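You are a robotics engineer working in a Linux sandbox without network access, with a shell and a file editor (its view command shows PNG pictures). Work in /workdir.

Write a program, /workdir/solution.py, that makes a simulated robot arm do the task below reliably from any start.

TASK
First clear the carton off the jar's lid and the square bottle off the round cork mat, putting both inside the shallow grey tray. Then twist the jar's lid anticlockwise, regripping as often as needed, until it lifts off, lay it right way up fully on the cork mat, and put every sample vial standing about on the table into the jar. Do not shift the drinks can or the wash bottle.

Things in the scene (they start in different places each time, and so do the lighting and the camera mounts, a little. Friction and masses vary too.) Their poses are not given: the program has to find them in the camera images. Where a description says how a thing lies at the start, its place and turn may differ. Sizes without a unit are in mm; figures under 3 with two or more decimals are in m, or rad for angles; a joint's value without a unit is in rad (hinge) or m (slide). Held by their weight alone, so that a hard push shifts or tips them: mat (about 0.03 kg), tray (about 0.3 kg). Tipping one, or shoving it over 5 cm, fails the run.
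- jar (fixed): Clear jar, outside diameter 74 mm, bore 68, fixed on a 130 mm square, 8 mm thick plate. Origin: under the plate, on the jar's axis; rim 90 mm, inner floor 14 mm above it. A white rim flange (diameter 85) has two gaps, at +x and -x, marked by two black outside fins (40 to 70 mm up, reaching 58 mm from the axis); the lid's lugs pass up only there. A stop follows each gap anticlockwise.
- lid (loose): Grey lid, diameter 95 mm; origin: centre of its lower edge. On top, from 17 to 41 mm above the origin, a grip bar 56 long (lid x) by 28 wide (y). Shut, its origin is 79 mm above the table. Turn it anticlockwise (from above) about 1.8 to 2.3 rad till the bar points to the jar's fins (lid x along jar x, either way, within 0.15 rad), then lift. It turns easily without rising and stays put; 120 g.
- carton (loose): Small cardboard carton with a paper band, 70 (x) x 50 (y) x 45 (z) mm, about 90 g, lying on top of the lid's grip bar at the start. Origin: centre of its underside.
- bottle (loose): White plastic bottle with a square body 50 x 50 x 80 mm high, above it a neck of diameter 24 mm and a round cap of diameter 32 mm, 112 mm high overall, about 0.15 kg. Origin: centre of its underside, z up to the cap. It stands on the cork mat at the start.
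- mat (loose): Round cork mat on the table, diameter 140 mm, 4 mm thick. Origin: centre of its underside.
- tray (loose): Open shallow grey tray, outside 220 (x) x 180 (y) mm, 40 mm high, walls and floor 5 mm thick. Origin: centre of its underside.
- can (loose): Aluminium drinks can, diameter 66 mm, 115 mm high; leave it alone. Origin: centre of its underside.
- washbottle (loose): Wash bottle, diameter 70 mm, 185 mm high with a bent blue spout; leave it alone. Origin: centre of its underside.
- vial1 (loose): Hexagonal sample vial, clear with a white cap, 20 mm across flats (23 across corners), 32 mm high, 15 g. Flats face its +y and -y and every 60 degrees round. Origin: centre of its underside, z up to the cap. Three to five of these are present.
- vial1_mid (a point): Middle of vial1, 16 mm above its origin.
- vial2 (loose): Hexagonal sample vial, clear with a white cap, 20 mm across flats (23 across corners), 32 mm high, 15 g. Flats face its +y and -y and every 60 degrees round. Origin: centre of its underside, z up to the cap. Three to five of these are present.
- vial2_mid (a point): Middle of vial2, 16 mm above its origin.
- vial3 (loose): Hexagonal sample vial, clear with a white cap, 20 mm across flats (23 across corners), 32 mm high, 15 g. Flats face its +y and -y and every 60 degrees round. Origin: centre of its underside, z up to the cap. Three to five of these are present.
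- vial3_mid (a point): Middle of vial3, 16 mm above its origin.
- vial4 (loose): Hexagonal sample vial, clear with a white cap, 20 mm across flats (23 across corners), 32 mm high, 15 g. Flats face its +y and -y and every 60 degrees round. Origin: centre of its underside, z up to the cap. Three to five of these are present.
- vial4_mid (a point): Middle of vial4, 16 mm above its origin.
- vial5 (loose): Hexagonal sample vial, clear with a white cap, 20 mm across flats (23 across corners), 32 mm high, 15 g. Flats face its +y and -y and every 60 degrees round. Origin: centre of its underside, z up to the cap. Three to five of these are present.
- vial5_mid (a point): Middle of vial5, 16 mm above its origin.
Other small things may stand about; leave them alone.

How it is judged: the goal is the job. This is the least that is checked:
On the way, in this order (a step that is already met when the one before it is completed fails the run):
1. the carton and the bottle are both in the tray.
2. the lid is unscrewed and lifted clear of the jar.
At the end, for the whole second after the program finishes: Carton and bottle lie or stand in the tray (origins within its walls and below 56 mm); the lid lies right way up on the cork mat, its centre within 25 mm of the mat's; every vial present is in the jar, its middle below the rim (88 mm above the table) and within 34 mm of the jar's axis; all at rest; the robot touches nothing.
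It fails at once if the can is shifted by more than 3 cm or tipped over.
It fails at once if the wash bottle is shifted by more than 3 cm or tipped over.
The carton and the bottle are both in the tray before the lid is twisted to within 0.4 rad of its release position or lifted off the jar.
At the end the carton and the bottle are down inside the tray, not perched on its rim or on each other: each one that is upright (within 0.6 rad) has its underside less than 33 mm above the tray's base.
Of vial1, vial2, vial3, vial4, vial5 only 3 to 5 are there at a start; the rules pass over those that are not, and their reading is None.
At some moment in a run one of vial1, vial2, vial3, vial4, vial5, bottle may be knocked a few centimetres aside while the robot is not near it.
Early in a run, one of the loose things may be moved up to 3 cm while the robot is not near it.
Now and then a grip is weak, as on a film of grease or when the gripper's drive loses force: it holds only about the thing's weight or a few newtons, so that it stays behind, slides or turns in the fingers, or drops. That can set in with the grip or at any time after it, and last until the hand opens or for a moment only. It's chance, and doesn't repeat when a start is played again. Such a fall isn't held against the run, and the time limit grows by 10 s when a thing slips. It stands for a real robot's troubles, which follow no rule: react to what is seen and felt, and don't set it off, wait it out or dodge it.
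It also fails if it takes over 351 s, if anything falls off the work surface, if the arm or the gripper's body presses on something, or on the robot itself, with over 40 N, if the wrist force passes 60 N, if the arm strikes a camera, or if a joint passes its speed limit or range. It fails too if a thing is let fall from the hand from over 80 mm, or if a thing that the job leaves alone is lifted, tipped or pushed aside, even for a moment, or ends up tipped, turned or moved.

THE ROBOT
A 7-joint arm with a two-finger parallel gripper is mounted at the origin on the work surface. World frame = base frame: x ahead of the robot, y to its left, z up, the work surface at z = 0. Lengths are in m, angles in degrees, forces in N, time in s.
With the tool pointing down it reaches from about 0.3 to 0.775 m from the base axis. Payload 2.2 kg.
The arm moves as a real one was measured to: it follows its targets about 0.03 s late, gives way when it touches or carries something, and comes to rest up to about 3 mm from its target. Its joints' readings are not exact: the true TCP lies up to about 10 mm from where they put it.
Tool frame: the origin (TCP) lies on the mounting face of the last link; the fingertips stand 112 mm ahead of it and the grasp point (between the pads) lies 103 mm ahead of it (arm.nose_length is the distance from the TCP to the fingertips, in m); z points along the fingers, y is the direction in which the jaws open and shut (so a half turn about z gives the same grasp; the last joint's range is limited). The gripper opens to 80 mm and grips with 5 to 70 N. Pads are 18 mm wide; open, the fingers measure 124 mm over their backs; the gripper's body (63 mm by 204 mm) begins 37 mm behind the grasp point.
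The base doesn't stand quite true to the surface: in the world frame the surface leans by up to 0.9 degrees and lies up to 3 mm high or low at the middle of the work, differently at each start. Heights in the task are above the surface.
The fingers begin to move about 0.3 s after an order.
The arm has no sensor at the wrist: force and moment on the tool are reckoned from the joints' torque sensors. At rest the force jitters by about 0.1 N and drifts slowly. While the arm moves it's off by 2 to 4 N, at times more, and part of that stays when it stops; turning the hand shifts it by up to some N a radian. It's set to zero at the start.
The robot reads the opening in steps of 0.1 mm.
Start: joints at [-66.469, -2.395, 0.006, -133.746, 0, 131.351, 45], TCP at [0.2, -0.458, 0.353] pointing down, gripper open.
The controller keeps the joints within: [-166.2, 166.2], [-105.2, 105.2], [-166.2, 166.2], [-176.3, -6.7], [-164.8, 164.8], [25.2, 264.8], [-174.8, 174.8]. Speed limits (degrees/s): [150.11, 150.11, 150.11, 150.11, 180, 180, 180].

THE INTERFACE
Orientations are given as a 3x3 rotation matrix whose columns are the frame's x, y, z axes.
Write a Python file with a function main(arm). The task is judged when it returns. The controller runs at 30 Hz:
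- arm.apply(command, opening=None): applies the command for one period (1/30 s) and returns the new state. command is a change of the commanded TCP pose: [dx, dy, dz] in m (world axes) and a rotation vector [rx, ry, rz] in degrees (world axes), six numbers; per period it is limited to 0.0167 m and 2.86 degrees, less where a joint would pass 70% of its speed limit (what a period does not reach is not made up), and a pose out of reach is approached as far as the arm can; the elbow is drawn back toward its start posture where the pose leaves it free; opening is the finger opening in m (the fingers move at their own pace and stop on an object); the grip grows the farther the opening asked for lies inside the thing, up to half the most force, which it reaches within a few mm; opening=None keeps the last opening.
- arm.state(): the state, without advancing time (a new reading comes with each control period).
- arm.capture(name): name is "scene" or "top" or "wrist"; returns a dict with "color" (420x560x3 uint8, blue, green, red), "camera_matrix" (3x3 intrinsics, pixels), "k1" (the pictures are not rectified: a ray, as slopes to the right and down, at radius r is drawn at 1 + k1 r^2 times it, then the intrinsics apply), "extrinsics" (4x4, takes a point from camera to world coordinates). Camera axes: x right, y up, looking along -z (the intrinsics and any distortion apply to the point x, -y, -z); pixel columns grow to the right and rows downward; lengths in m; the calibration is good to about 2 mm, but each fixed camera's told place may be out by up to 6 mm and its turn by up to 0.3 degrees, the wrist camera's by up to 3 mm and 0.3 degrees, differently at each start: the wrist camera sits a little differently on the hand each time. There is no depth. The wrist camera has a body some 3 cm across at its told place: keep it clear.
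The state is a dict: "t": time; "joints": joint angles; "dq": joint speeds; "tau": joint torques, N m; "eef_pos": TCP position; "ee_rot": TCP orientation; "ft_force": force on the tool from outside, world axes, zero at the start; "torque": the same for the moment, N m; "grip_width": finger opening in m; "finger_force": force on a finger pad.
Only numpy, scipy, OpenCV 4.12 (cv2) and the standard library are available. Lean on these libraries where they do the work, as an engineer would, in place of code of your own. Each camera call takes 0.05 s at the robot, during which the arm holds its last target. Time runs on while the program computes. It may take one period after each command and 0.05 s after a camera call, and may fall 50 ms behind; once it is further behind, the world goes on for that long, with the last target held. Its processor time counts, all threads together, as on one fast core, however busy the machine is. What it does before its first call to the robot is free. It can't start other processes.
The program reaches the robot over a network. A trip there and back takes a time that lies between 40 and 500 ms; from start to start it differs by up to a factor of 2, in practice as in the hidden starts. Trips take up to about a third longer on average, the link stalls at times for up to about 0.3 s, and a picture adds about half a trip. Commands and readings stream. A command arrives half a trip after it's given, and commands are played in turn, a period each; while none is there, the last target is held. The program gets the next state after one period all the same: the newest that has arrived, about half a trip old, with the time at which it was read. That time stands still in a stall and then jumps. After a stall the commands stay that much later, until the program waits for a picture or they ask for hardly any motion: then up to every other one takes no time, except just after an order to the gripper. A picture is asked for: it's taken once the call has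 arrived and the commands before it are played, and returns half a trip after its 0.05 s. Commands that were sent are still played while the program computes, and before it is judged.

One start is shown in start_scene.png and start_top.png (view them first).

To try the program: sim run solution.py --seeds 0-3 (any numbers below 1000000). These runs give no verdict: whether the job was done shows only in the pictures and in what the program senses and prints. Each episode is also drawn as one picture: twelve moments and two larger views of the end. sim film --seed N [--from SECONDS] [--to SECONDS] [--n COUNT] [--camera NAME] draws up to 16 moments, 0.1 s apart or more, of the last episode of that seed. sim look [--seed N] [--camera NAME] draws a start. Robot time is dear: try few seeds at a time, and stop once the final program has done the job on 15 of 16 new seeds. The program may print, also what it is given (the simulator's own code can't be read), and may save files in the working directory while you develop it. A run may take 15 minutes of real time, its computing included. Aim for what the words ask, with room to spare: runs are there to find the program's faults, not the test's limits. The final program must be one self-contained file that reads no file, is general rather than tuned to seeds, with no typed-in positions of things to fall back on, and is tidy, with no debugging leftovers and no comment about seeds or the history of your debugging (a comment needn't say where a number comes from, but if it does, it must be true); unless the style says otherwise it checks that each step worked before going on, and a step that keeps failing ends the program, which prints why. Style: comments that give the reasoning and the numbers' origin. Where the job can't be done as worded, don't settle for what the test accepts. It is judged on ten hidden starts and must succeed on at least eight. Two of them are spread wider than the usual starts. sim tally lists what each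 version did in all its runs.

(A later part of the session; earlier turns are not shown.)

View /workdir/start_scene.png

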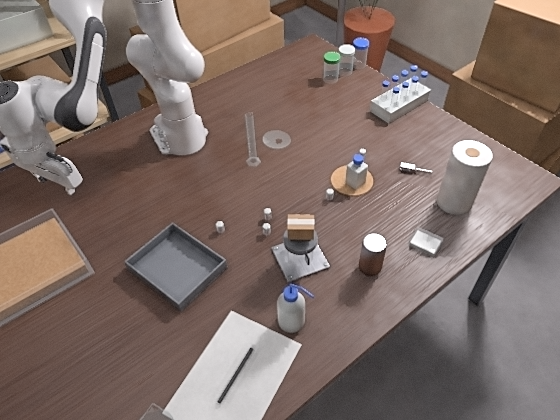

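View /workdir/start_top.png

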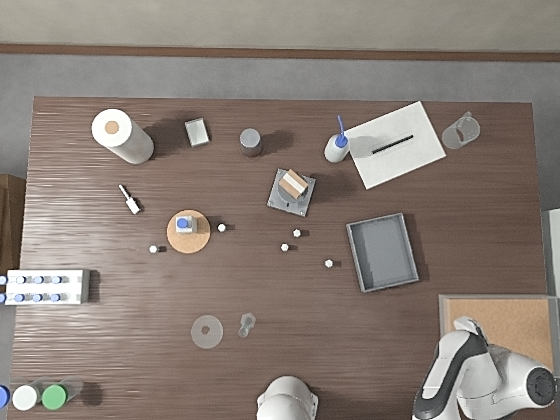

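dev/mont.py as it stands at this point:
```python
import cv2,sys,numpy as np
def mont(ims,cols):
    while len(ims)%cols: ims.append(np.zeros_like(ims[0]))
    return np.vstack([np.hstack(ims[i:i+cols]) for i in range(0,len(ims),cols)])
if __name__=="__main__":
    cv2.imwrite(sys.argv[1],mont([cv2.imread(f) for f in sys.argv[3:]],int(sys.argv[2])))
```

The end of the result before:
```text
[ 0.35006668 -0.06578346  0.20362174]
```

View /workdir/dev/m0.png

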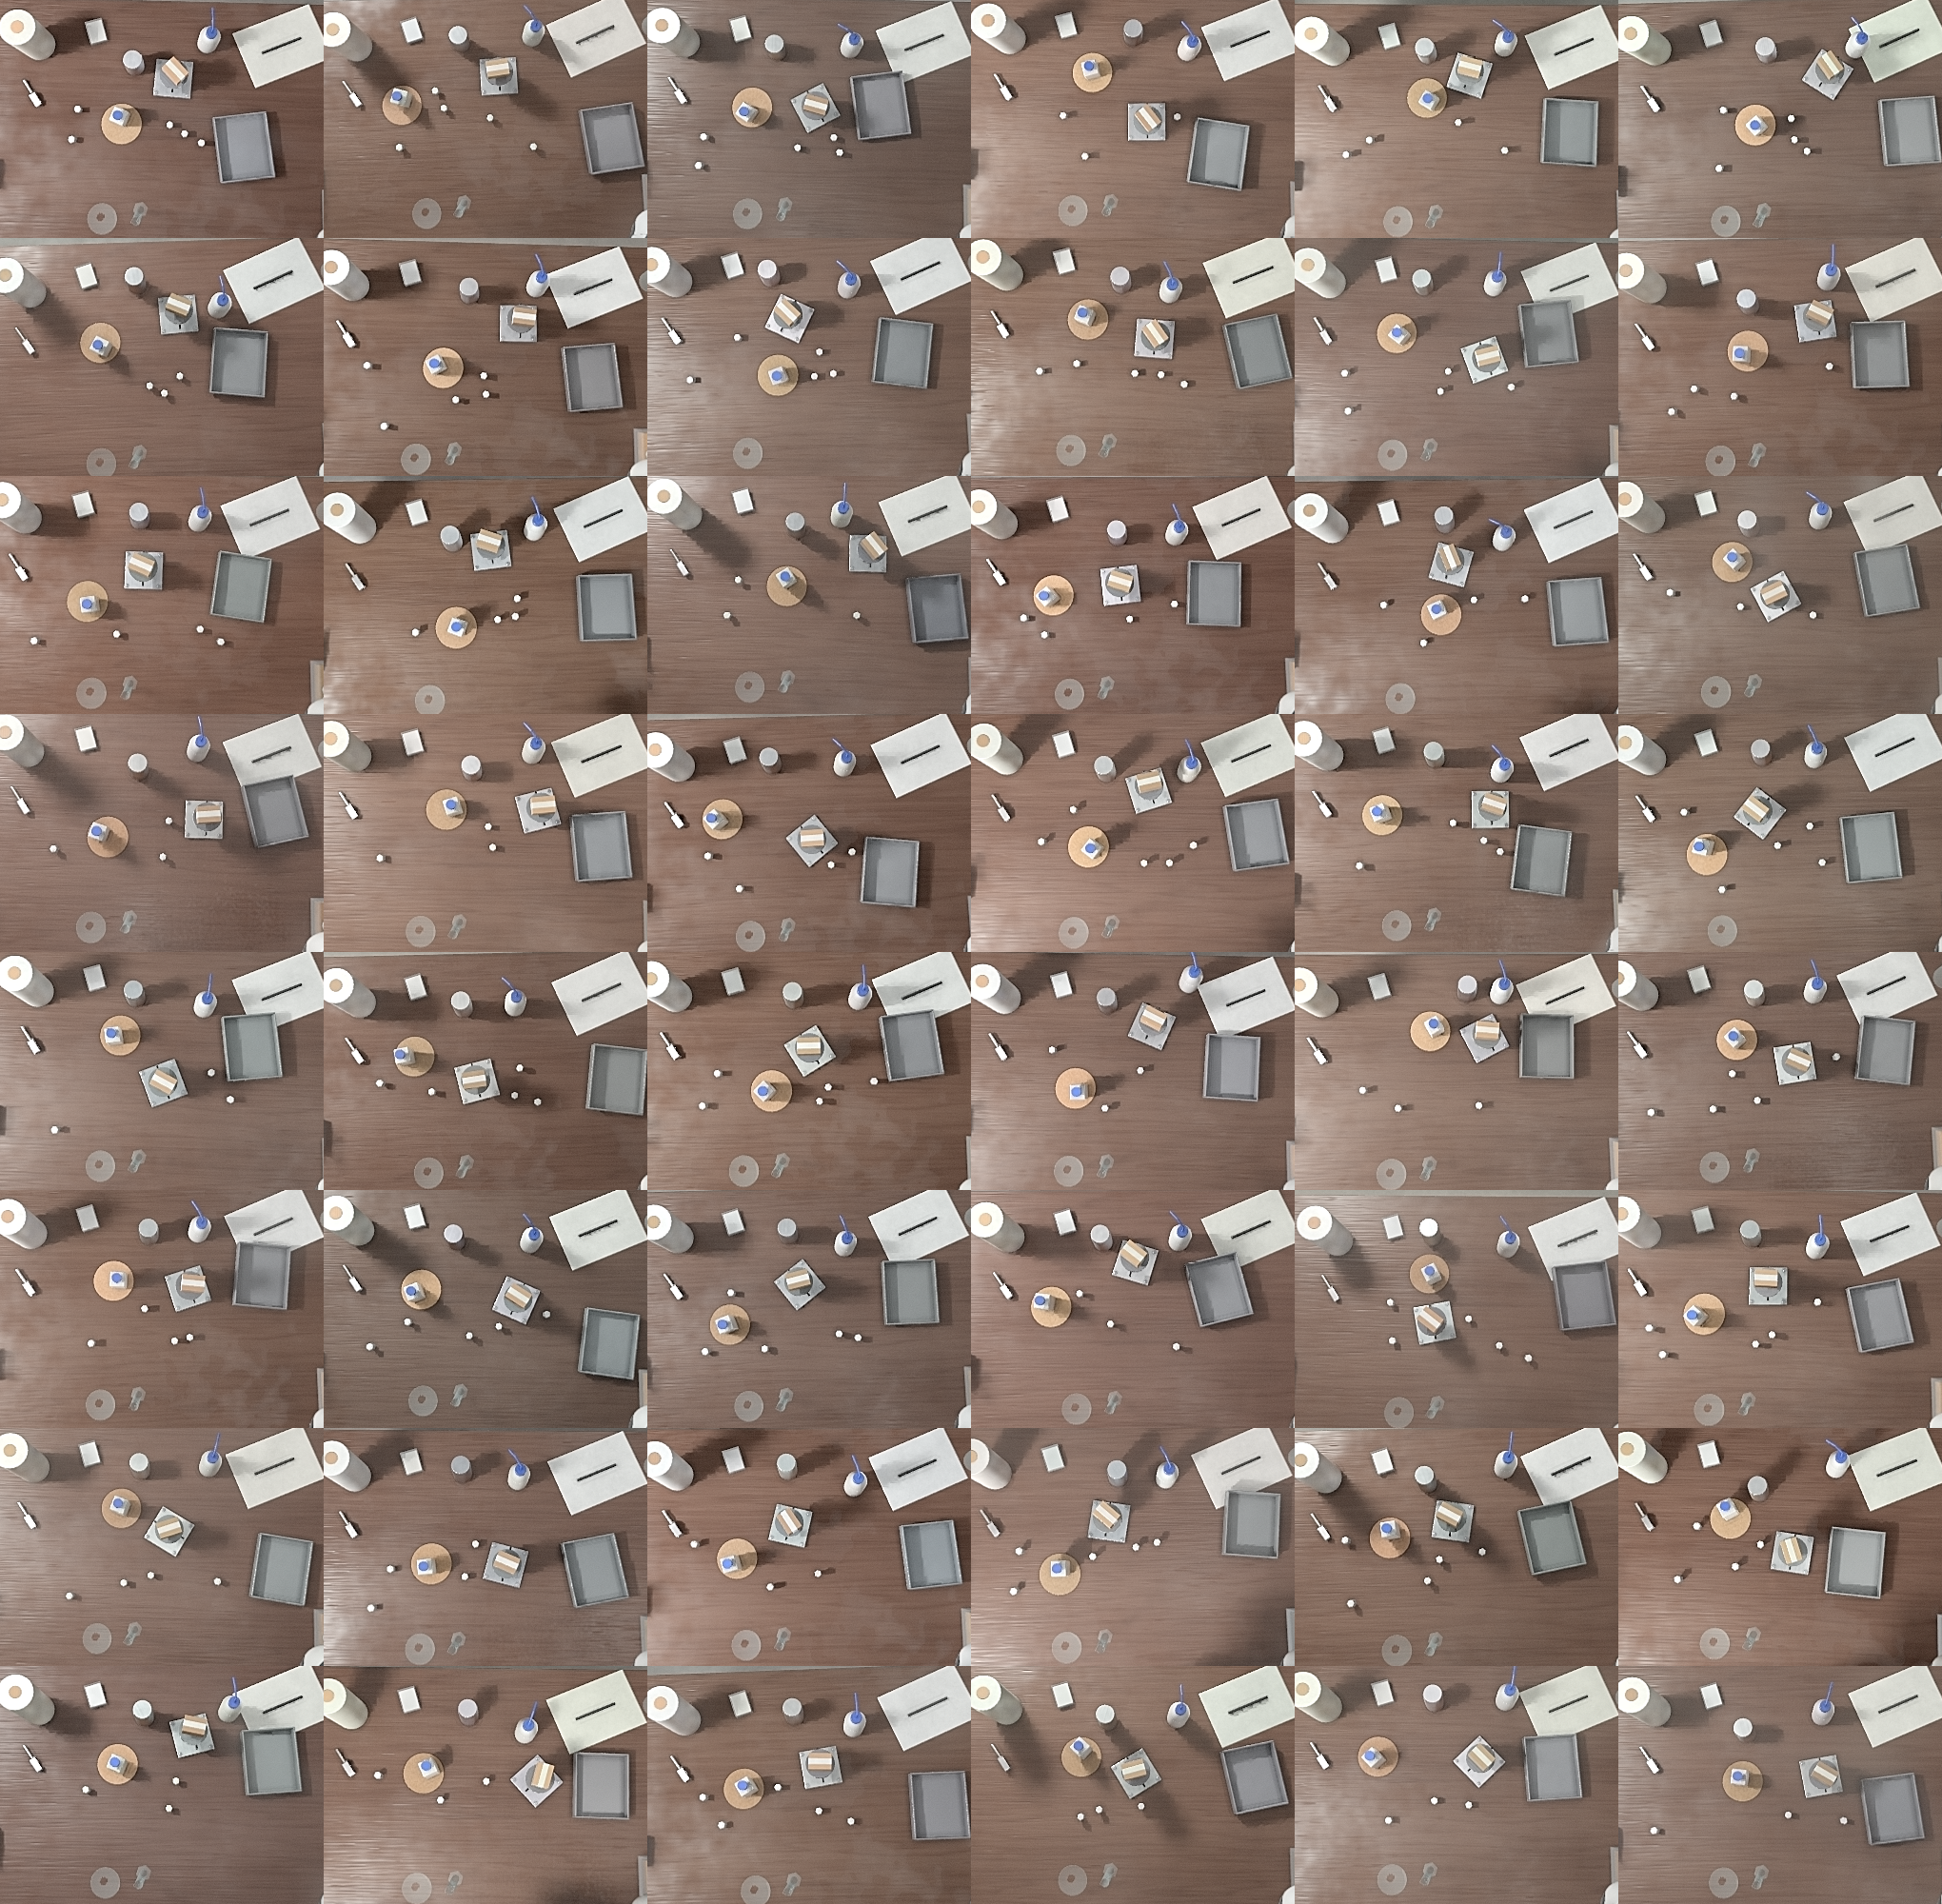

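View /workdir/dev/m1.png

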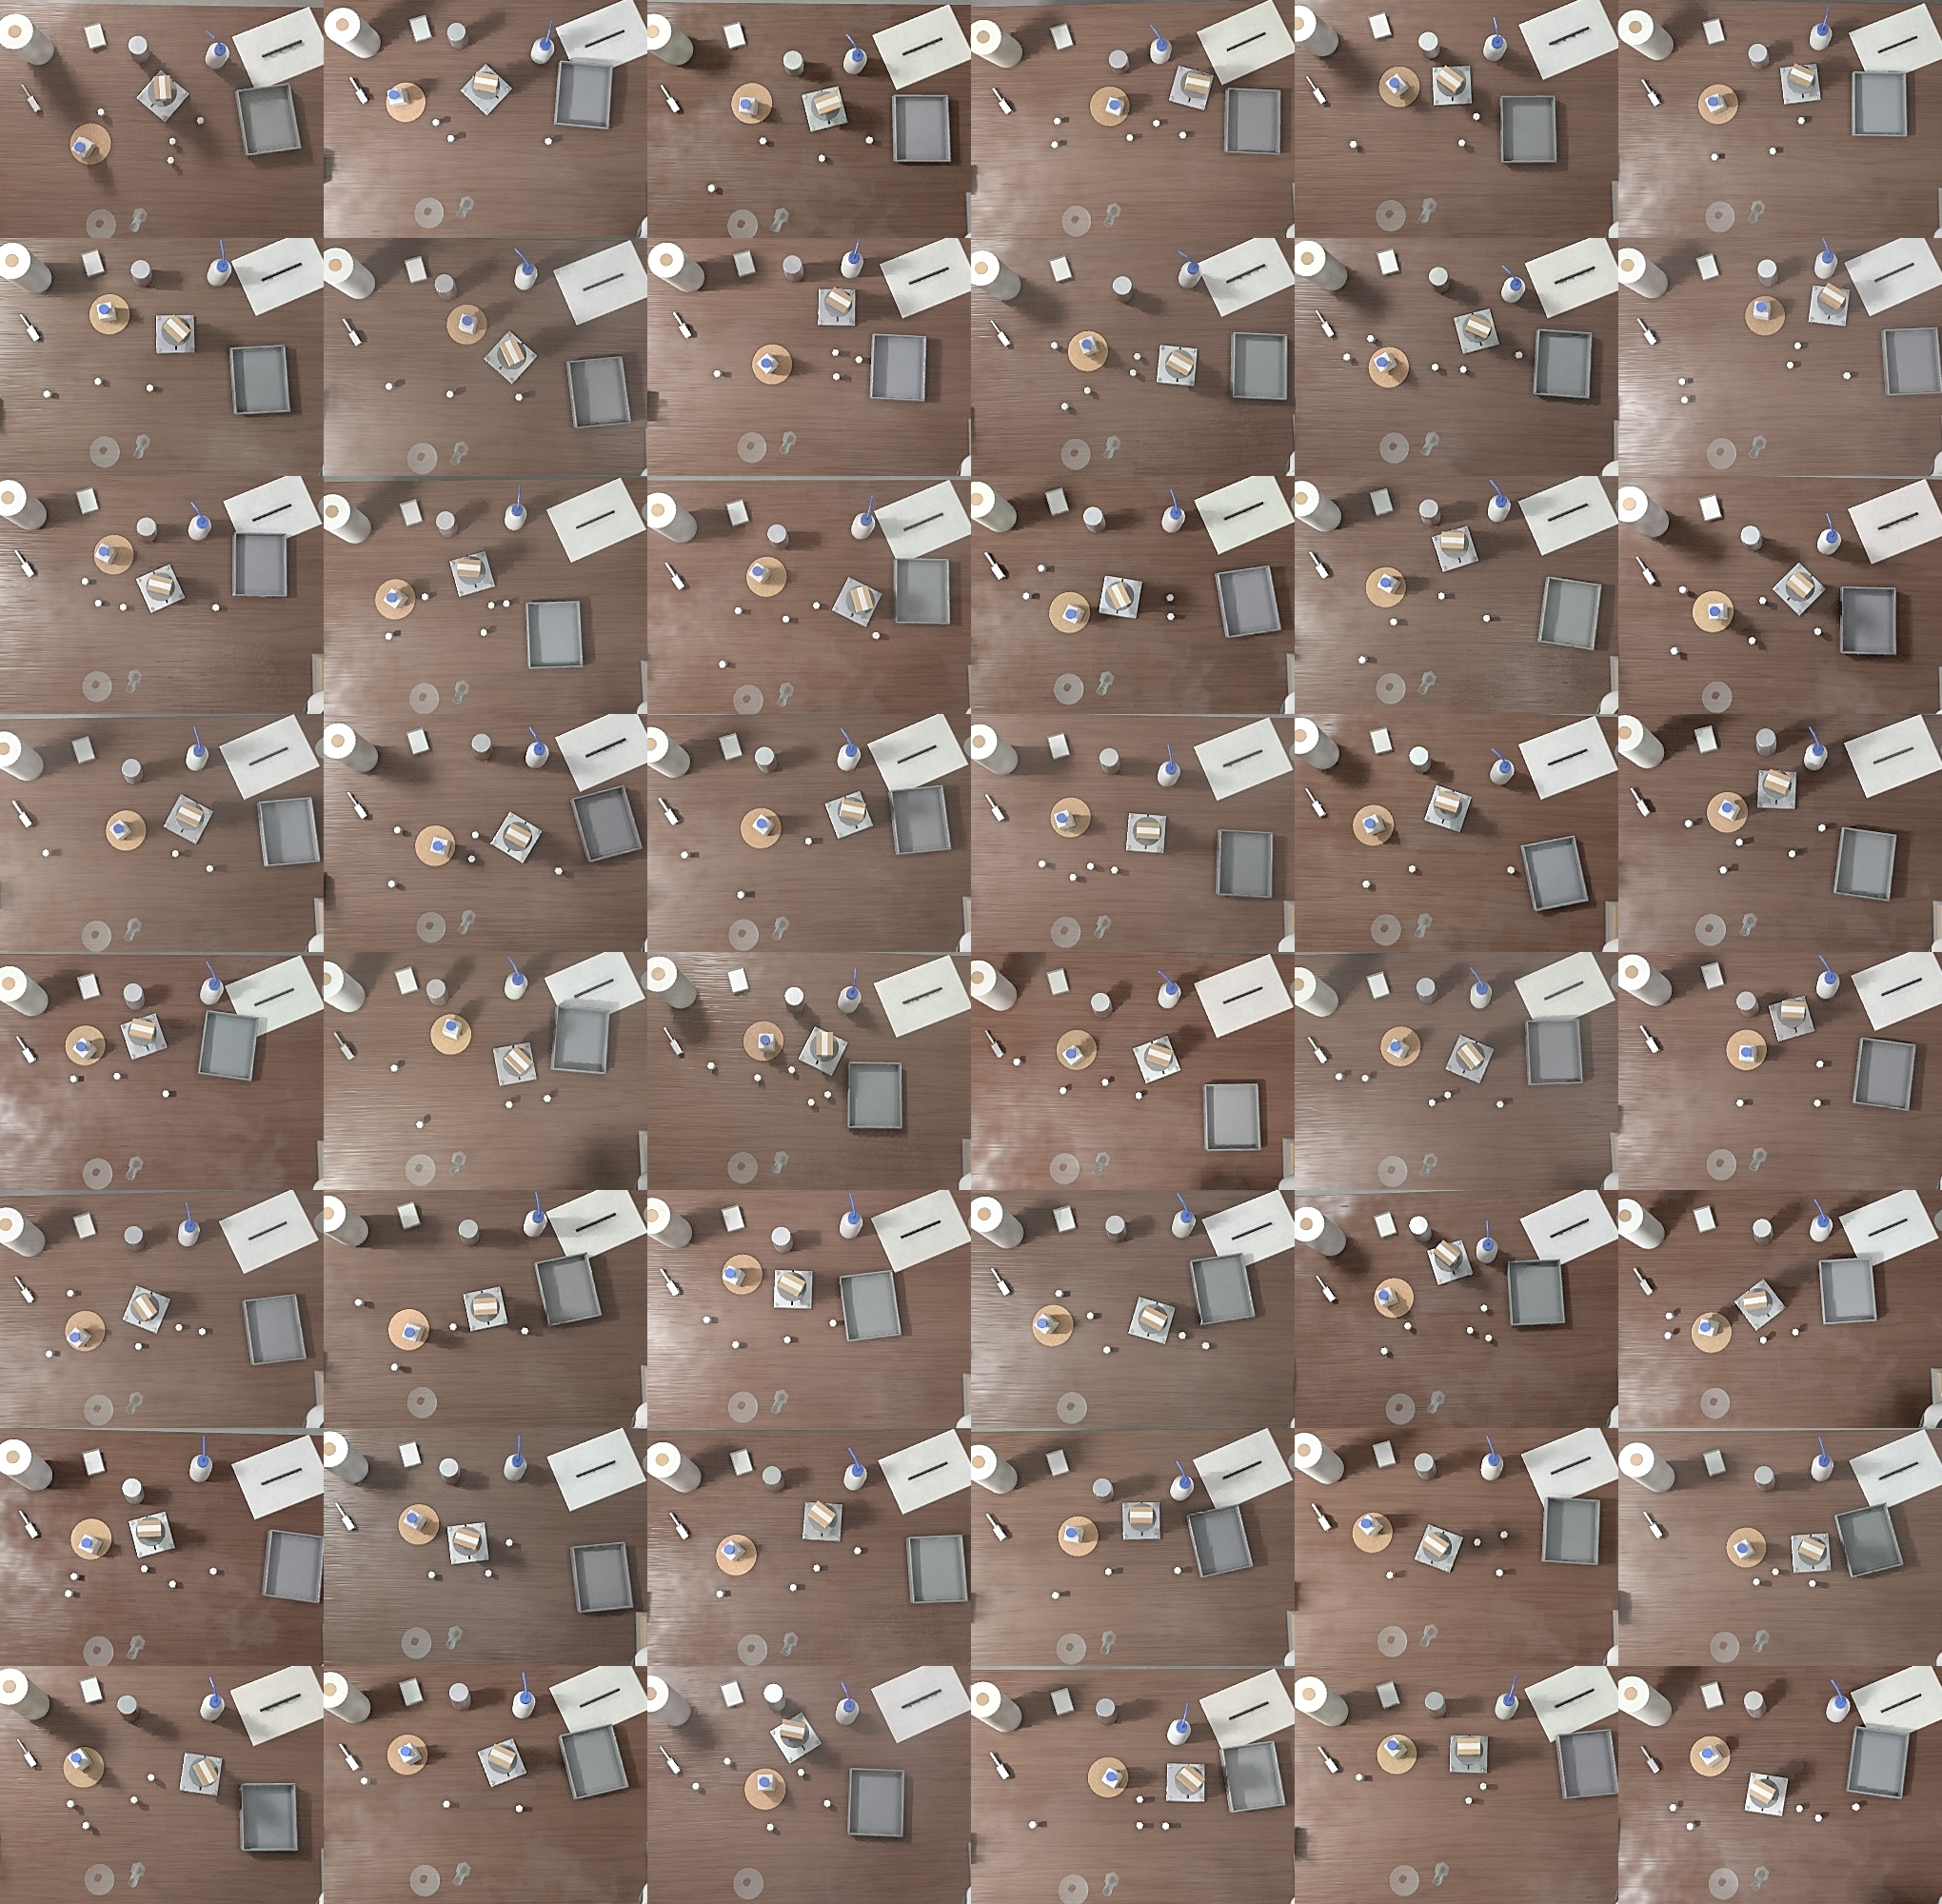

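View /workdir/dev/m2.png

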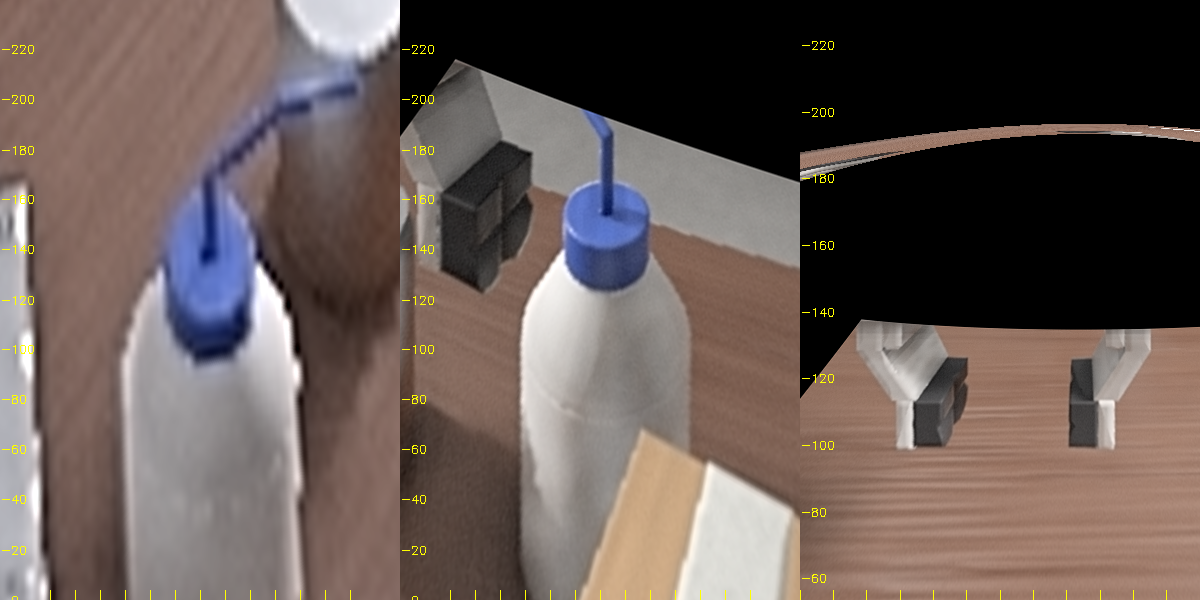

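```bash
cd /workdir; cat > dev/part_vision.py <<'E'
"""Clear the jar, open it, and put the sample vials into it.

The top camera says roughly where everything is. Before each grip the wrist camera looks from two
places and the thing's known shape is fitted to the edges in both pictures. That result is in the
arm's own frame, so the joints' error (up to 10 mm) drops out. Hand poses are chosen by their
clearance from a simple model of the scene, every approach stops on force, and every step is
checked by eye or by feel and tried again when it has not worked.

Lengths are in m, angles in rad and forces in N. Sizes are the task's unless a comment says otherwise.
"""
from dataclasses import dataclass
from itertools import product

import cv2
import numpy as np
from scipy.ndimage import map_coordinates
from scipy.optimize import least_squares
from scipy.spatial.transform import Rotation

UP = np.array([0.0, 0.0, 1.0])


class Failure(Exception):
    """The job cannot go on; the message says why."""


# ---------------------------------------------------------------------------- geometry

def turn(axis, angle):
    return Rotation.from_euler(axis, angle).as_matrix()


def heading(vector):
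    return np.arctan2(vector[1], vector[0])


def along(angle):
    return np.array([np.cos(angle), np.sin(angle), 0.0])


def apart(a, b):
    """Distance as seen from above."""
    return np.hypot(a[0] - b[0], a[1] - b[1])


def at_height(point, z):
    return np.array([point[0], point[1], z])


def wrap(angle, period):
    return (angle + period / 2) % period - period / 2


@dataclass
class Pose:
    p: np.ndarray
    R: np.ndarray

    def __call__(self, points):
        return np.asarray(points) @ self.R.T + self.p

    def local(self, points):
        return (np.asarray(points) - self.p) @ self.R

    @property
    def yaw(self):
        return heading(self.R[:, 0])


def box(x, y, z0, z1):
    return np.array(list(product((-x / 2, x / 2), (-y / 2, y / 2), sorted({z0, z1}))))


def prism(diameter, z0, z1, sides=24):
    return np.array([along(2 * np.pi * i / sides) * diameter / 2 + z * UP
                     for i in range(sides) for z in sorted({z0, z1})])


# ---------------------------------------------------------------------------- colours
# Each gives 0 to 1 for a CIELAB picture. In the start pictures the wood has a and b both near
# 12, cork and cardboard have b near 30, and the blue caps have b below -30.

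def ramp(value, low, high):
    return np.clip((value - low) / (high - low), 0, 1)


def tan(lab):
    return ramp(lab[..., 2] - lab[..., 1], 5, 12) * ramp(lab[..., 2], 12, 20)


def blue(lab):
    return ramp(-lab[..., 2], 12, 24)


def grey(lab):
    return ramp(np.abs(lab[..., 1] + 0.5 * lab[..., 2]), 14, 7)


def white(lab):
    return grey(lab) * ramp(lab[..., 0], 45, 75)


# ---------------------------------------------------------------------------- shapes

@dataclass
class Shape:
    parts: list             # convex sets of corners, whose outlines show as edges
    swatch: np.ndarray      # points that show the colour
    colour: object


def resting(tip, lift, period, count):
    """Ways to rest on a surface: tipped by `tip`, origin `lift` above it, at `count` yaws."""
    return [Pose(lift * UP, turn("z", period * i / count) @ tip) for i in range(count)]


LEVEL = np.eye(3)
ON_END = turn("y", np.pi / 2)
ON_SIDE = turn("x", np.pi / 2)

TRAY = Shape([box(.220, .180, .040, .040), box(.210, .170, .040, .040)],
             prism(.150, .040, .040, 12), grey)
PLATE = Shape([box(.130, .130, 0, .008)], box(.105, .105, .008, .008), grey)
MAT = Shape([prism(.140, .004, .004, 36)], prism(.120, .004, .004, 12), tan)
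CAN = Shape([prism(.066, .115, .115)], prism(.040, .115, .115, 6), grey)
LID = Shape([prism(.095, .017, .017, 36), box(.056, .028, .041, .041)], prism(.075, .017, .017, 12), grey)
# The carton's and the vials' origins are put at their middles, as they may lie any way up.
CARTON_SIZE = np.array([.070, .050, .045])
CARTON = Shape([box(.070, .050, -.0225, .0225)], box(.050, .036, -.016, .016), tan)
VIAL = Shape([prism(.023, -.016, .016, 6), prism(.023, .016, .016, 6)], prism(.010, .013, .013, 6), white)
# The cap is about 18 mm high in the pictures. Round as it is, it alone places an upright bottle.
CAP = Shape([prism(.032, .094, .112)], prism(.018, .103, .103, 6), blue)
BOTTLE = Shape([box(.050, .050, 0, .080), *CAP.parts], CAP.swatch, blue)

ROUND = resting(LEVEL, 0, 0, 1)
TRAY_RESTS = resting(LEVEL, 0, np.pi, 60)
PLATE_RESTS = resting(LEVEL, 0, np.pi / 2, 24)
LID_RESTS = resting(LEVEL, 0, np.pi, 36)
CARTON_FLAT = resting(LEVEL, .0225, np.pi, 24)
CARTON_RESTS = CARTON_FLAT + resting(ON_SIDE, .025, np.pi, 24) + resting(ON_END, .035, np.pi, 24)
BOTTLE_LYING = resting(ON_END, .025, 2 * np.pi, 60)
VIAL_STANDING = resting(LEVEL, .016, np.pi / 3, 6)
VIAL_LYING = resting(ON_SIDE, .010, 2 * np.pi, 30)


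# ---------------------------------------------------------------------------- vision

class View:
    """One picture with its camera. `shift` corrects the camera's told place, in its own axes."""

    def __init__(self, shot, shift=np.zeros(3)):
        self.lab = cv2.cvtColor(shot["color"].astype(np.float32) / 255, cv2.COLOR_BGR2Lab)
        matrix, extrinsics = np.asarray(shot["camera_matrix"]), np.asarray(shot["extrinsics"])
        self.focal, self.middle, self.k1 = matrix.diagonal()[:2], matrix[:2, 2], shot["k1"]
        self.R = extrinsics[:3, :3] * [1, -1, -1]       # columns: right, down, ahead
        self.eye = extrinsics[:3, 3] + self.R @ shift

    def project(self, points):
        seen = (points - self.eye) @ self.R
        # The clip keeps rays far outside the picture from being bent back into it.
        slope = np.clip(seen[..., :2] / np.maximum(seen[..., 2:], 1e-3), -1.3, 1.3)
        return slope * (1 + self.k1 * (slope ** 2).sum(-1, keepdims=True)) * self.focal + self.middle

    def cast(self, points, z):
        """Where the rays through `points` meet the level plane at `z`."""
        ray = points - self.eye
        return self.eye + ray * (z - self.eye[2]) / ray[..., 2:]

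    def plan(self, centre, half, cell):
        """The picture redrawn on the level plane through `centre`, and each pixel's point."""
        nx, ny = np.ceil(np.broadcast_to(half, 2) / cell).astype(int)
        points = centre + cell * np.moveaxis(np.mgrid[-nx:nx + 1, -ny:ny + 1, 0:1], 0, -1)[:, :, 0]
        pixels = self.project(points).astype(np.float32)
        return cv2.remap(self.lab, pixels, None, cv2.INTER_LINEAR, borderMode=cv2.BORDER_REPLICATE), points

    def sample(self, pixels):
        return cv2.remap(self.lab, pixels.astype(np.float32), None, cv2.INTER_CUBIC,
                         borderMode=cv2.BORDER_REPLICATE)

    def shows(self, pixels, margin):
        size = np.array(self.lab.shape[1::-1])
        return ((pixels > margin) & (pixels < size - 1 - margin)).all(-1)


def outline(view, shape, pose, count):
    """About `count` evenly spread points on the outline, and the edges' directions, in the shape's frame."""
    starts, ends = [], []
    for part in shape.parts:
        hull = cv2.convexHull(view.project(pose(part)).astype(np.float32), returnPoints=False).ravel()
        starts.append(part[hull])
        ends.append(part[np.roll(hull, -1)])
    starts, ends = np.vstack(starts), np.vstack(ends)
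    lengths = np.linalg.norm(view.project(pose(ends)) - view.project(pose(starts)), axis=1)
    marks = np.r_[0, np.cumsum(lengths)]
    place = np.interp((np.arange(count) + 0.5) / count * marks[-1], marks, np.arange(len(marks)))
    edge, share = place.astype(int), place[:, None] % 1
    step = (ends - starts)[edge]
    return starts[edge] + share * step, step / np.linalg.norm(step, axis=1, keepdims=True)


def search(view, shape, rests, base, reach, cell, allowed=None):
    """Best match of a shape resting within `reach` of the surface point `base`: (score 0..1, pose).

    The score is the share of the outline that lies on an edge running the right way, times the
    share of the swatch that has the right colour. `allowed` maps places to a mask.
    """
    bins = 12
    poses = [Pose(base + rest.p, rest.R) for rest in rests]
    z = np.mean([pose(np.vstack(shape.parts))[:, 2].max() for pose in poses])
    centre = view.cast(at_height(base, z), z)
    traces = []
    for pose in poses:
        points, directions = outline(view, shape, pose, 64)
        flat = view.cast(pose(points), z)
        ahead = view.cast(pose(points + 1e-3 * directions), z) - flat
        traces.append((np.rint((flat - centre)[:, :2] / cell).astype(int),
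                       np.rint(heading(ahead.T) / np.pi * bins).astype(int) % bins,
                       np.rint((view.cast(pose(shape.swatch), z) - centre)[:, :2] / cell).astype(int)))
    rim = max(np.abs(np.vstack([cells, swatch])).max() for cells, _, swatch in traces)
    nx, ny = np.ceil(np.broadcast_to(reach, 2) / cell).astype(int)
    lab, _ = view.plan(centre, (np.array([nx, ny]) + rim + 0.5) * cell, cell)
    lab = cv2.GaussianBlur(lab, (0, 0), 0.8)
    gx, gy = cv2.Sobel(lab, -1, 0, 1, scale=1 / 8), cv2.Sobel(lab, -1, 1, 0, scale=1 / 8)
    xx, xy, yy = (gx * gx).sum(-1), (gx * gy).sum(-1), (gy * gy).sum(-1)
    edges = []
    for angle in np.arange(bins) * np.pi / bins:
        c, s = float(np.cos(angle)), float(np.sin(angle))
        across = np.sqrt(np.abs(s * s * xx - 2 * s * c * xy + c * c * yy))
        lengthwise = np.sqrt(np.abs(c * c * xx + 2 * s * c * xy + s * s * yy))
        # Saturating, so that a complete faint outline beats a part of a strong one.
        strength = np.maximum(across - 1.5 * lengthwise, 0)
        edges.append(strength / (strength + 1.5))
    colour = shape.colour(lab)

    def window(image, i, j):
        return image[rim + 1 + i:rim + 2 + i + 2 * nx, rim + 1 + j:rim + 2 + j + 2 * ny]

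    shifts = cell * np.moveaxis(np.mgrid[-nx:nx + 1, -ny:ny + 1, 0:1], 0, -1)[:, :, 0]
    mask = 1 if allowed is None else allowed(base + shifts)
    best = (-1.0, None)
    for pose, (cells, kinds, swatch) in zip(poses, traces):
        score = sum(window(edges[kind], *ij) for ij, kind in zip(cells, kinds)) / len(cells)
        score *= mask * (0.2 + 0.8 * sum(window(colour, *ij) for ij in swatch) / len(swatch))
        peak = np.unravel_index(score.argmax(), score.shape)
        if score[peak] > best[0]:
            best = (float(score[peak]), Pose(pose.p + shifts[peak], pose.R))
    return best


def find(view, shape, rests, base, reach, cell, allowed=None):
    """A wide search, then a narrow one with the perspective that holds at the place found."""
    _, pose = search(view, shape, rests, base, reach, 1.5 * cell, allowed)
    return search(view, shape, rests, at_height(pose.p, base[2]), 6 * cell, cell, allowed)


def match_edges(view, shape, pose, span, hidden):
    """For points on the outline, the nearest clear edge within `span` pixels across it."""
    points, directions = outline(view, shape, pose, 96)
    pixels = view.project(pose(points))
    keep = view.shows(pixels, span + 2)
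    if hidden:
        keep &= ~hidden(view, pose(points))
    points, pixels = points[keep], pixels[keep]
    if not keep.any():
        return points, pixels, pixels, np.zeros(0)
    tangent = view.project(pose(points + 1e-3 * directions[keep])) - pixels
    tangent /= np.linalg.norm(tangent, axis=1, keepdims=True)
    normal = tangent[:, ::-1] * [1, -1]
    offsets = np.arange(-span - 1, span + 1.1, 0.25)
    profile = sum(view.sample((pixels + slide * tangent)[:, None] + offsets[:, None] * normal[:, None])
                  for slide in (-1.5, 0, 1.5)) / 3
    contrast = np.linalg.norm(profile[:, 8:] - profile[:, :-8], axis=-1)
    offsets = offsets[4:-4]
    peak = (np.sqrt(contrast) * np.exp(-0.5 * (offsets / span) ** 2)).argmax(1)
    contrast = contrast[np.arange(len(peak)), peak]
    return points, pixels + offsets[peak, None] * normal, normal, contrast / (contrast + 4)


def refine(views, shape, pose, tilt=0.01, hidden=None, calibrate=False):
    """Fit a pose to the edges in all `views`: (share of the outline found, pose, camera shift).

    The height is expected within 10 mm and the tilt within `tilt`. With `calibrate`, a shift of
    the camera on its mount, common to all views and expected within 3 mm, is fitted as well.
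    """
    spread = np.array([.05, .05, .01, tilt, tilt, 1] + [.003] * 3 * calibrate)

    def unpack(x):
        x = x * spread
        moved = Pose(pose.p + x[:3], Rotation.from_rotvec(x[3:6]).as_matrix() @ pose.R)
        return moved, x[6:] if calibrate else np.zeros(3)

    def as_seen(view, x):
        moved, shift = unpack(x)
        return Pose(moved.p - view.R @ shift, moved.R)

    def misses(x):
        return np.concatenate([((view.project(as_seen(view, x)(points)) - targets) * normals).sum(1)
                               for view, (points, targets, normals, _) in zip(views, matches)])

    x = np.zeros(len(spread))
    for span in (9, 6, 4, 2.5, 2.5):
        matches = [match_edges(view, shape, as_seen(view, x), span, hidden) for view in views]
        weights = np.concatenate([match[3] for match in matches])
        if len(weights) < 20:
            return 0.0, pose, np.zeros(3)
        # Neighbouring edge points err alike, so each counts for less than the expectations do.
        x = least_squares(lambda x: np.r_[weights * misses(x) * 4 / span, x], x, loss="cauchy",
                          max_nfev=8).x
    return float(np.mean(weights * (np.abs(misses(x)) < 1.2))), *unpack(x)


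def bright_spots(view, centre, half, cell):
    """Vial-sized spots on the plane through `centre`, lighter than all round: [(contrast, point)]."""
    lab, points = view.plan(centre, half, cell)
    # Taking off the redness sets white things apart from lit wood.
    light = cv2.GaussianBlur(lab[..., 0] - np.abs(lab[..., 1] + 0.5 * lab[..., 2]), (0, 0), 0.004 / cell)
    ring = np.sort([np.roll(light, np.rint(along(a)[:2] * 0.024 / cell).astype(int), (0, 1))
                    for a in np.arange(16) * np.pi / 8], axis=0)
    # A quarter of the ring may be light: a neighbour, the jar's plate or the vial's own body.
    contrast = light - ring[-5]
    size = 2 * int(0.012 / cell) + 1
    peaks = (light == cv2.dilate(light, np.ones((size, size)))) & (contrast > 8)
    return sorted(zip(contrast[peaks], points[peaks]), key=lambda spot: -spot[0])


def blue_blobs(view, centre, half):
    """Cap-sized blue things on the plane through `centre`: [(middle of the thick part, all points)]."""
    cell = 0.002
    lab, points = view.plan(centre, half, cell)
    mask = (blue(lab) > 0.3).astype(np.uint8)
    depth = cv2.distanceTransform(mask, cv2.DIST_L2, 5) * cell
    count, labels = cv2.connectedComponents(mask)
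    blobs = []
    for label in range(1, count):
        inside = labels == label
        if inside.sum() * cell ** 2 > 3e-4:     # a lying cap shows 32 x 18 mm, twice this
            blobs.append((points[inside & (depth > 0.75 * depth[inside].max())].mean(0), points[inside]))
    return blobs
E
cat > dev/looks.py <<'E'
# give the uncalibrated start pictures a camera, by warping them onto a calibrated one through the table's fixed texture
import cv2,pickle,numpy as np
ref=pickle.load(open('dev/data/s2.pkl','rb'))['top']
sift=cv2.SIFT_create(3000); kr,dr=sift.detectAndCompute(ref['color'],None)
for s in range(16,120):
    im=cv2.imread(f'dev/looks/top_{s}.png'); k,d=sift.detectAndCompute(im,None)
    m=[a for a,b in cv2.BFMatcher().knnMatch(d,dr,k=2) if a.distance<.8*b.distance]
    A,inl=cv2.estimateAffine2D(np.float32([k[x.queryIdx].pt for x in m]),np.float32([kr[x.trainIdx].pt for x in m]),ransacReprojThreshold=2.5)
    o=dict(ref); o['color']=cv2.warpAffine(im,A,(560,420),flags=cv2.INTER_LANCZOS4,borderMode=cv2.BORDER_REPLICATE)
    pickle.dump({'top':o},open(f'dev/data/s{s}.pkl','wb'))
E
python3 dev/looks.py
cat > dev/t_top.py <<'E'
import sys,pickle,time; sys.path.insert(0,'dev')
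from part_vision import *; from mont import mont
np.set_printoptions(precision=3,suppress=True,linewidth=220)
C=np.array([.55,0,0]);Hf=np.array([.33,.55])
ims=[]
for s in range(int(sys.argv[1]),int(sys.argv[2])):
    d=pickle.load(open(f'dev/data/s{s}.pkl','rb'))['top']; v=View(d); t=time.process_time()
    r={}
    r['tray']=(TRAY,*find(v,TRAY,TRAY_RESTS,C,Hf,.003))
    r['plate']=(PLATE,*find(v,PLATE,PLATE_RESTS,C,Hf,.003,lambda q:apart(q.T,r['tray'][2].p).T>.14))
    r['mat']=(MAT,*find(v,MAT,ROUND,C,Hf,.003))
    bl=blue_blobs(v,C+.13*UP,Hf+.1)
    r['can']=(CAN,*find(v,CAN,ROUND,C+[.05,0,0],Hf,.002,lambda q:np.all([apart(q.T,p).T>.07 for p in [r['plate'][2].p,r['mat'][2].p,r['tray'][2].p]+[b[0] for b in bl]],0)))
    r['carton']=(CARTON,*find(v,CARTON,CARTON_FLAT,at_height(r['plate'][2].p,.12),.04,.002))
    sp=bright_spots(v,C+.03*UP,Hf,.002)
    sp=[x for x in sp if .25<np.hypot(*x[1][:2])<.79 and apart(x[1],r['plate'][2].p)>.085 and apart(x[1],r['mat'][2].p)>.075 and (np.abs(r['tray'][2].local(x[1])[:2])>[.12,.1]).any() and all(apart(x[1],p)>.07 for p in [r['can'][2].p]+[b[0] for b in bl])]
    print(s,{k:round(x[1],2) for k,x in r.items()},[len(b[1]) for b in bl],np.array([x[0] for x in sp]).round(),round(time.process_time()-t,2))
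    im=cv2.resize(d['color'],None,fx=1.5,fy=1.5)
    for k,(sh,sc,p) in r.items():
        for u in v.project(p(outline(v,sh,p,40)[0])): cv2.circle(im,tuple((u*1.5+.25).round().astype(int)),1,(0,255,0),-1)
    for c,p in sp: cv2.circle(im,tuple((v.project(p)*1.5).round().astype(int)),9,(0,0,255) if c>25 else (255,255,0),1)
    for p,_ in bl: cv2.circle(im,tuple((v.project(p)*1.5).round().astype(int)),2,(0,255,255),-1)
    ims.append(im[160:480,190:670])
cv2.imwrite('dev/m0.png',mont(ims[:20],4))
E
python3 dev/t_top.py 0 20
```

View /workdir/dev/m0.png

```text
0 {'tray': 0.75, 'plate': 0.84, 'mat': 0.67, 'can': 0.78, 'carton': 0.52} [193, 319] [67. 59. 59. 12. 12. 11.  9.] 0.25
1 {'tray': 0.72, 'plate': 0.85, 'mat': 0.81, 'can': 0.74, 'carton': 0.4} [189, 270] [57. 56. 56. 48. 16. 12.  9.] 0.22
2 {'tray': 0.74, 'plate': 0.73, 'mat': 0.64, 'can': 0.76, 'carton': 0.45} [201, 303] [62. 61. 60. 52. 11. 10.] 0.23
3 {'tray': 0.73, 'plate': 0.77, 'mat': 0.65, 'can': 0.77, 'carton': 0.24} [173, 274] [60. 59. 56. 51. 44. 15. 14. 13. 13.] 0.23
4 {'tray': 0.73, 'plate': 0.89, 'mat': 0.72, 'can': 0.76, 'carton': 0.26} [179, 287] [61. 57. 53. 38. 20. 12. 10. 10.] 0.23
5 {'tray': 0.78, 'plate': 0.87, 'mat': 0.79, 'can': 0.76, 'carton': 0.5} [202, 292] [65. 63. 61. 16. 12. 10.] 0.23
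6 {'tray': 0.68, 'plate': 0.82, 'mat': 0.7, 'can': 0.74, 'carton': 0.37} [186, 280] [55. 54. 52. 49. 45. 41. 27. 14. 11.  8.] 0.23
7 {'tray': 0.76, 'plate': 0.84, 'mat': 0.6, 'can': 0.82, 'carton': 0.35} [210, 325] [70. 67. 63. 61. 54. 51. 19. 15. 12.  9.] 0.23
8 {'tray': 0.75, 'plate': 0.88, 'mat': 0.77, 'can': 0.78, 'carton': 0.4} [182, 293] [66. 66. 64. 58. 29. 23. 12.] 0.23
9 {'tray': 0.76, 'plate': 0.83, 'mat': 0.78, 'can': 0.71, 'carton': 0.35} [176, 290] [63. 62. 62. 44. 24. 16. 15. 14. 10.] 0.22
10 {'tray': 0.72, 'plate': 0.81, 'mat': 0.82, 'can': 0.76, 'carton': 0.31} [190, 322] [60. 59. 54. 51. 24. 16. 12. 11.] 0.23
11 {'tray': 0.73, 'plate': 0.84, 'mat': 0.65, 'can': 0.75, 'carton': 0.57} [191, 310] [60. 60. 59. 55. 52. 51. 13. 13. 12.  9.] 0.22
12 {'tray': 0.71, 'plate': 0.86, 'mat': 0.62, 'can': 0.75, 'carton': 0.28} [189, 281] [62. 60. 59. 57. 57. 16. 12.  8.] 0.22
13 {'tray': 0.74, 'plate': 0.81, 'mat': 0.59, 'can': 0.78, 'carton': 0.24} [193, 295] [60. 59. 56. 54. 14.] 0.22
14 {'tray': 0.74, 'plate': 0.79, 'mat': 0.77, 'can': 0.71, 'carton': 0.27} [201, 304] [63. 62. 61. 60. 59. 56. 50. 10. 10.  9.  9.  8.] 0.22
15 {'tray': 0.73, 'plate': 0.84, 'mat': 0.53, 'can': 0.78, 'carton': 0.28} [192, 292] [63. 62. 60. 59. 58. 55. 13.  8.  8.] 0.22
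16 {'tray': 0.75, 'plate': 0.84, 'mat': 0.5, 'can': 0.79, 'carton': 0.43} [201, 304] [68. 62. 61. 60. 56. 24. 15.  8.] 0.22
17 {'tray': 0.69, 'plate': 0.71, 'mat': 0.52, 'can': 0.64, 'carton': 0.25} [164, 265] [56. 55. 46. 44. 39. 28. 16.] 0.22
18 {'tray': 0.72, 'plate': 0.82, 'mat': 0.4, 'can': 0.75, 'carton': 0.24} [207, 332] [61. 59. 58. 16. 15. 13. 13. 11.  9.] 0.22
19 {'tray': 0.7, 'plate': 0.9, 'mat': 0.5, 'can': 0.81, 'carton': 0.34} [171, 289] [61. 57. 50. 13. 10.  8.] 0.23
```

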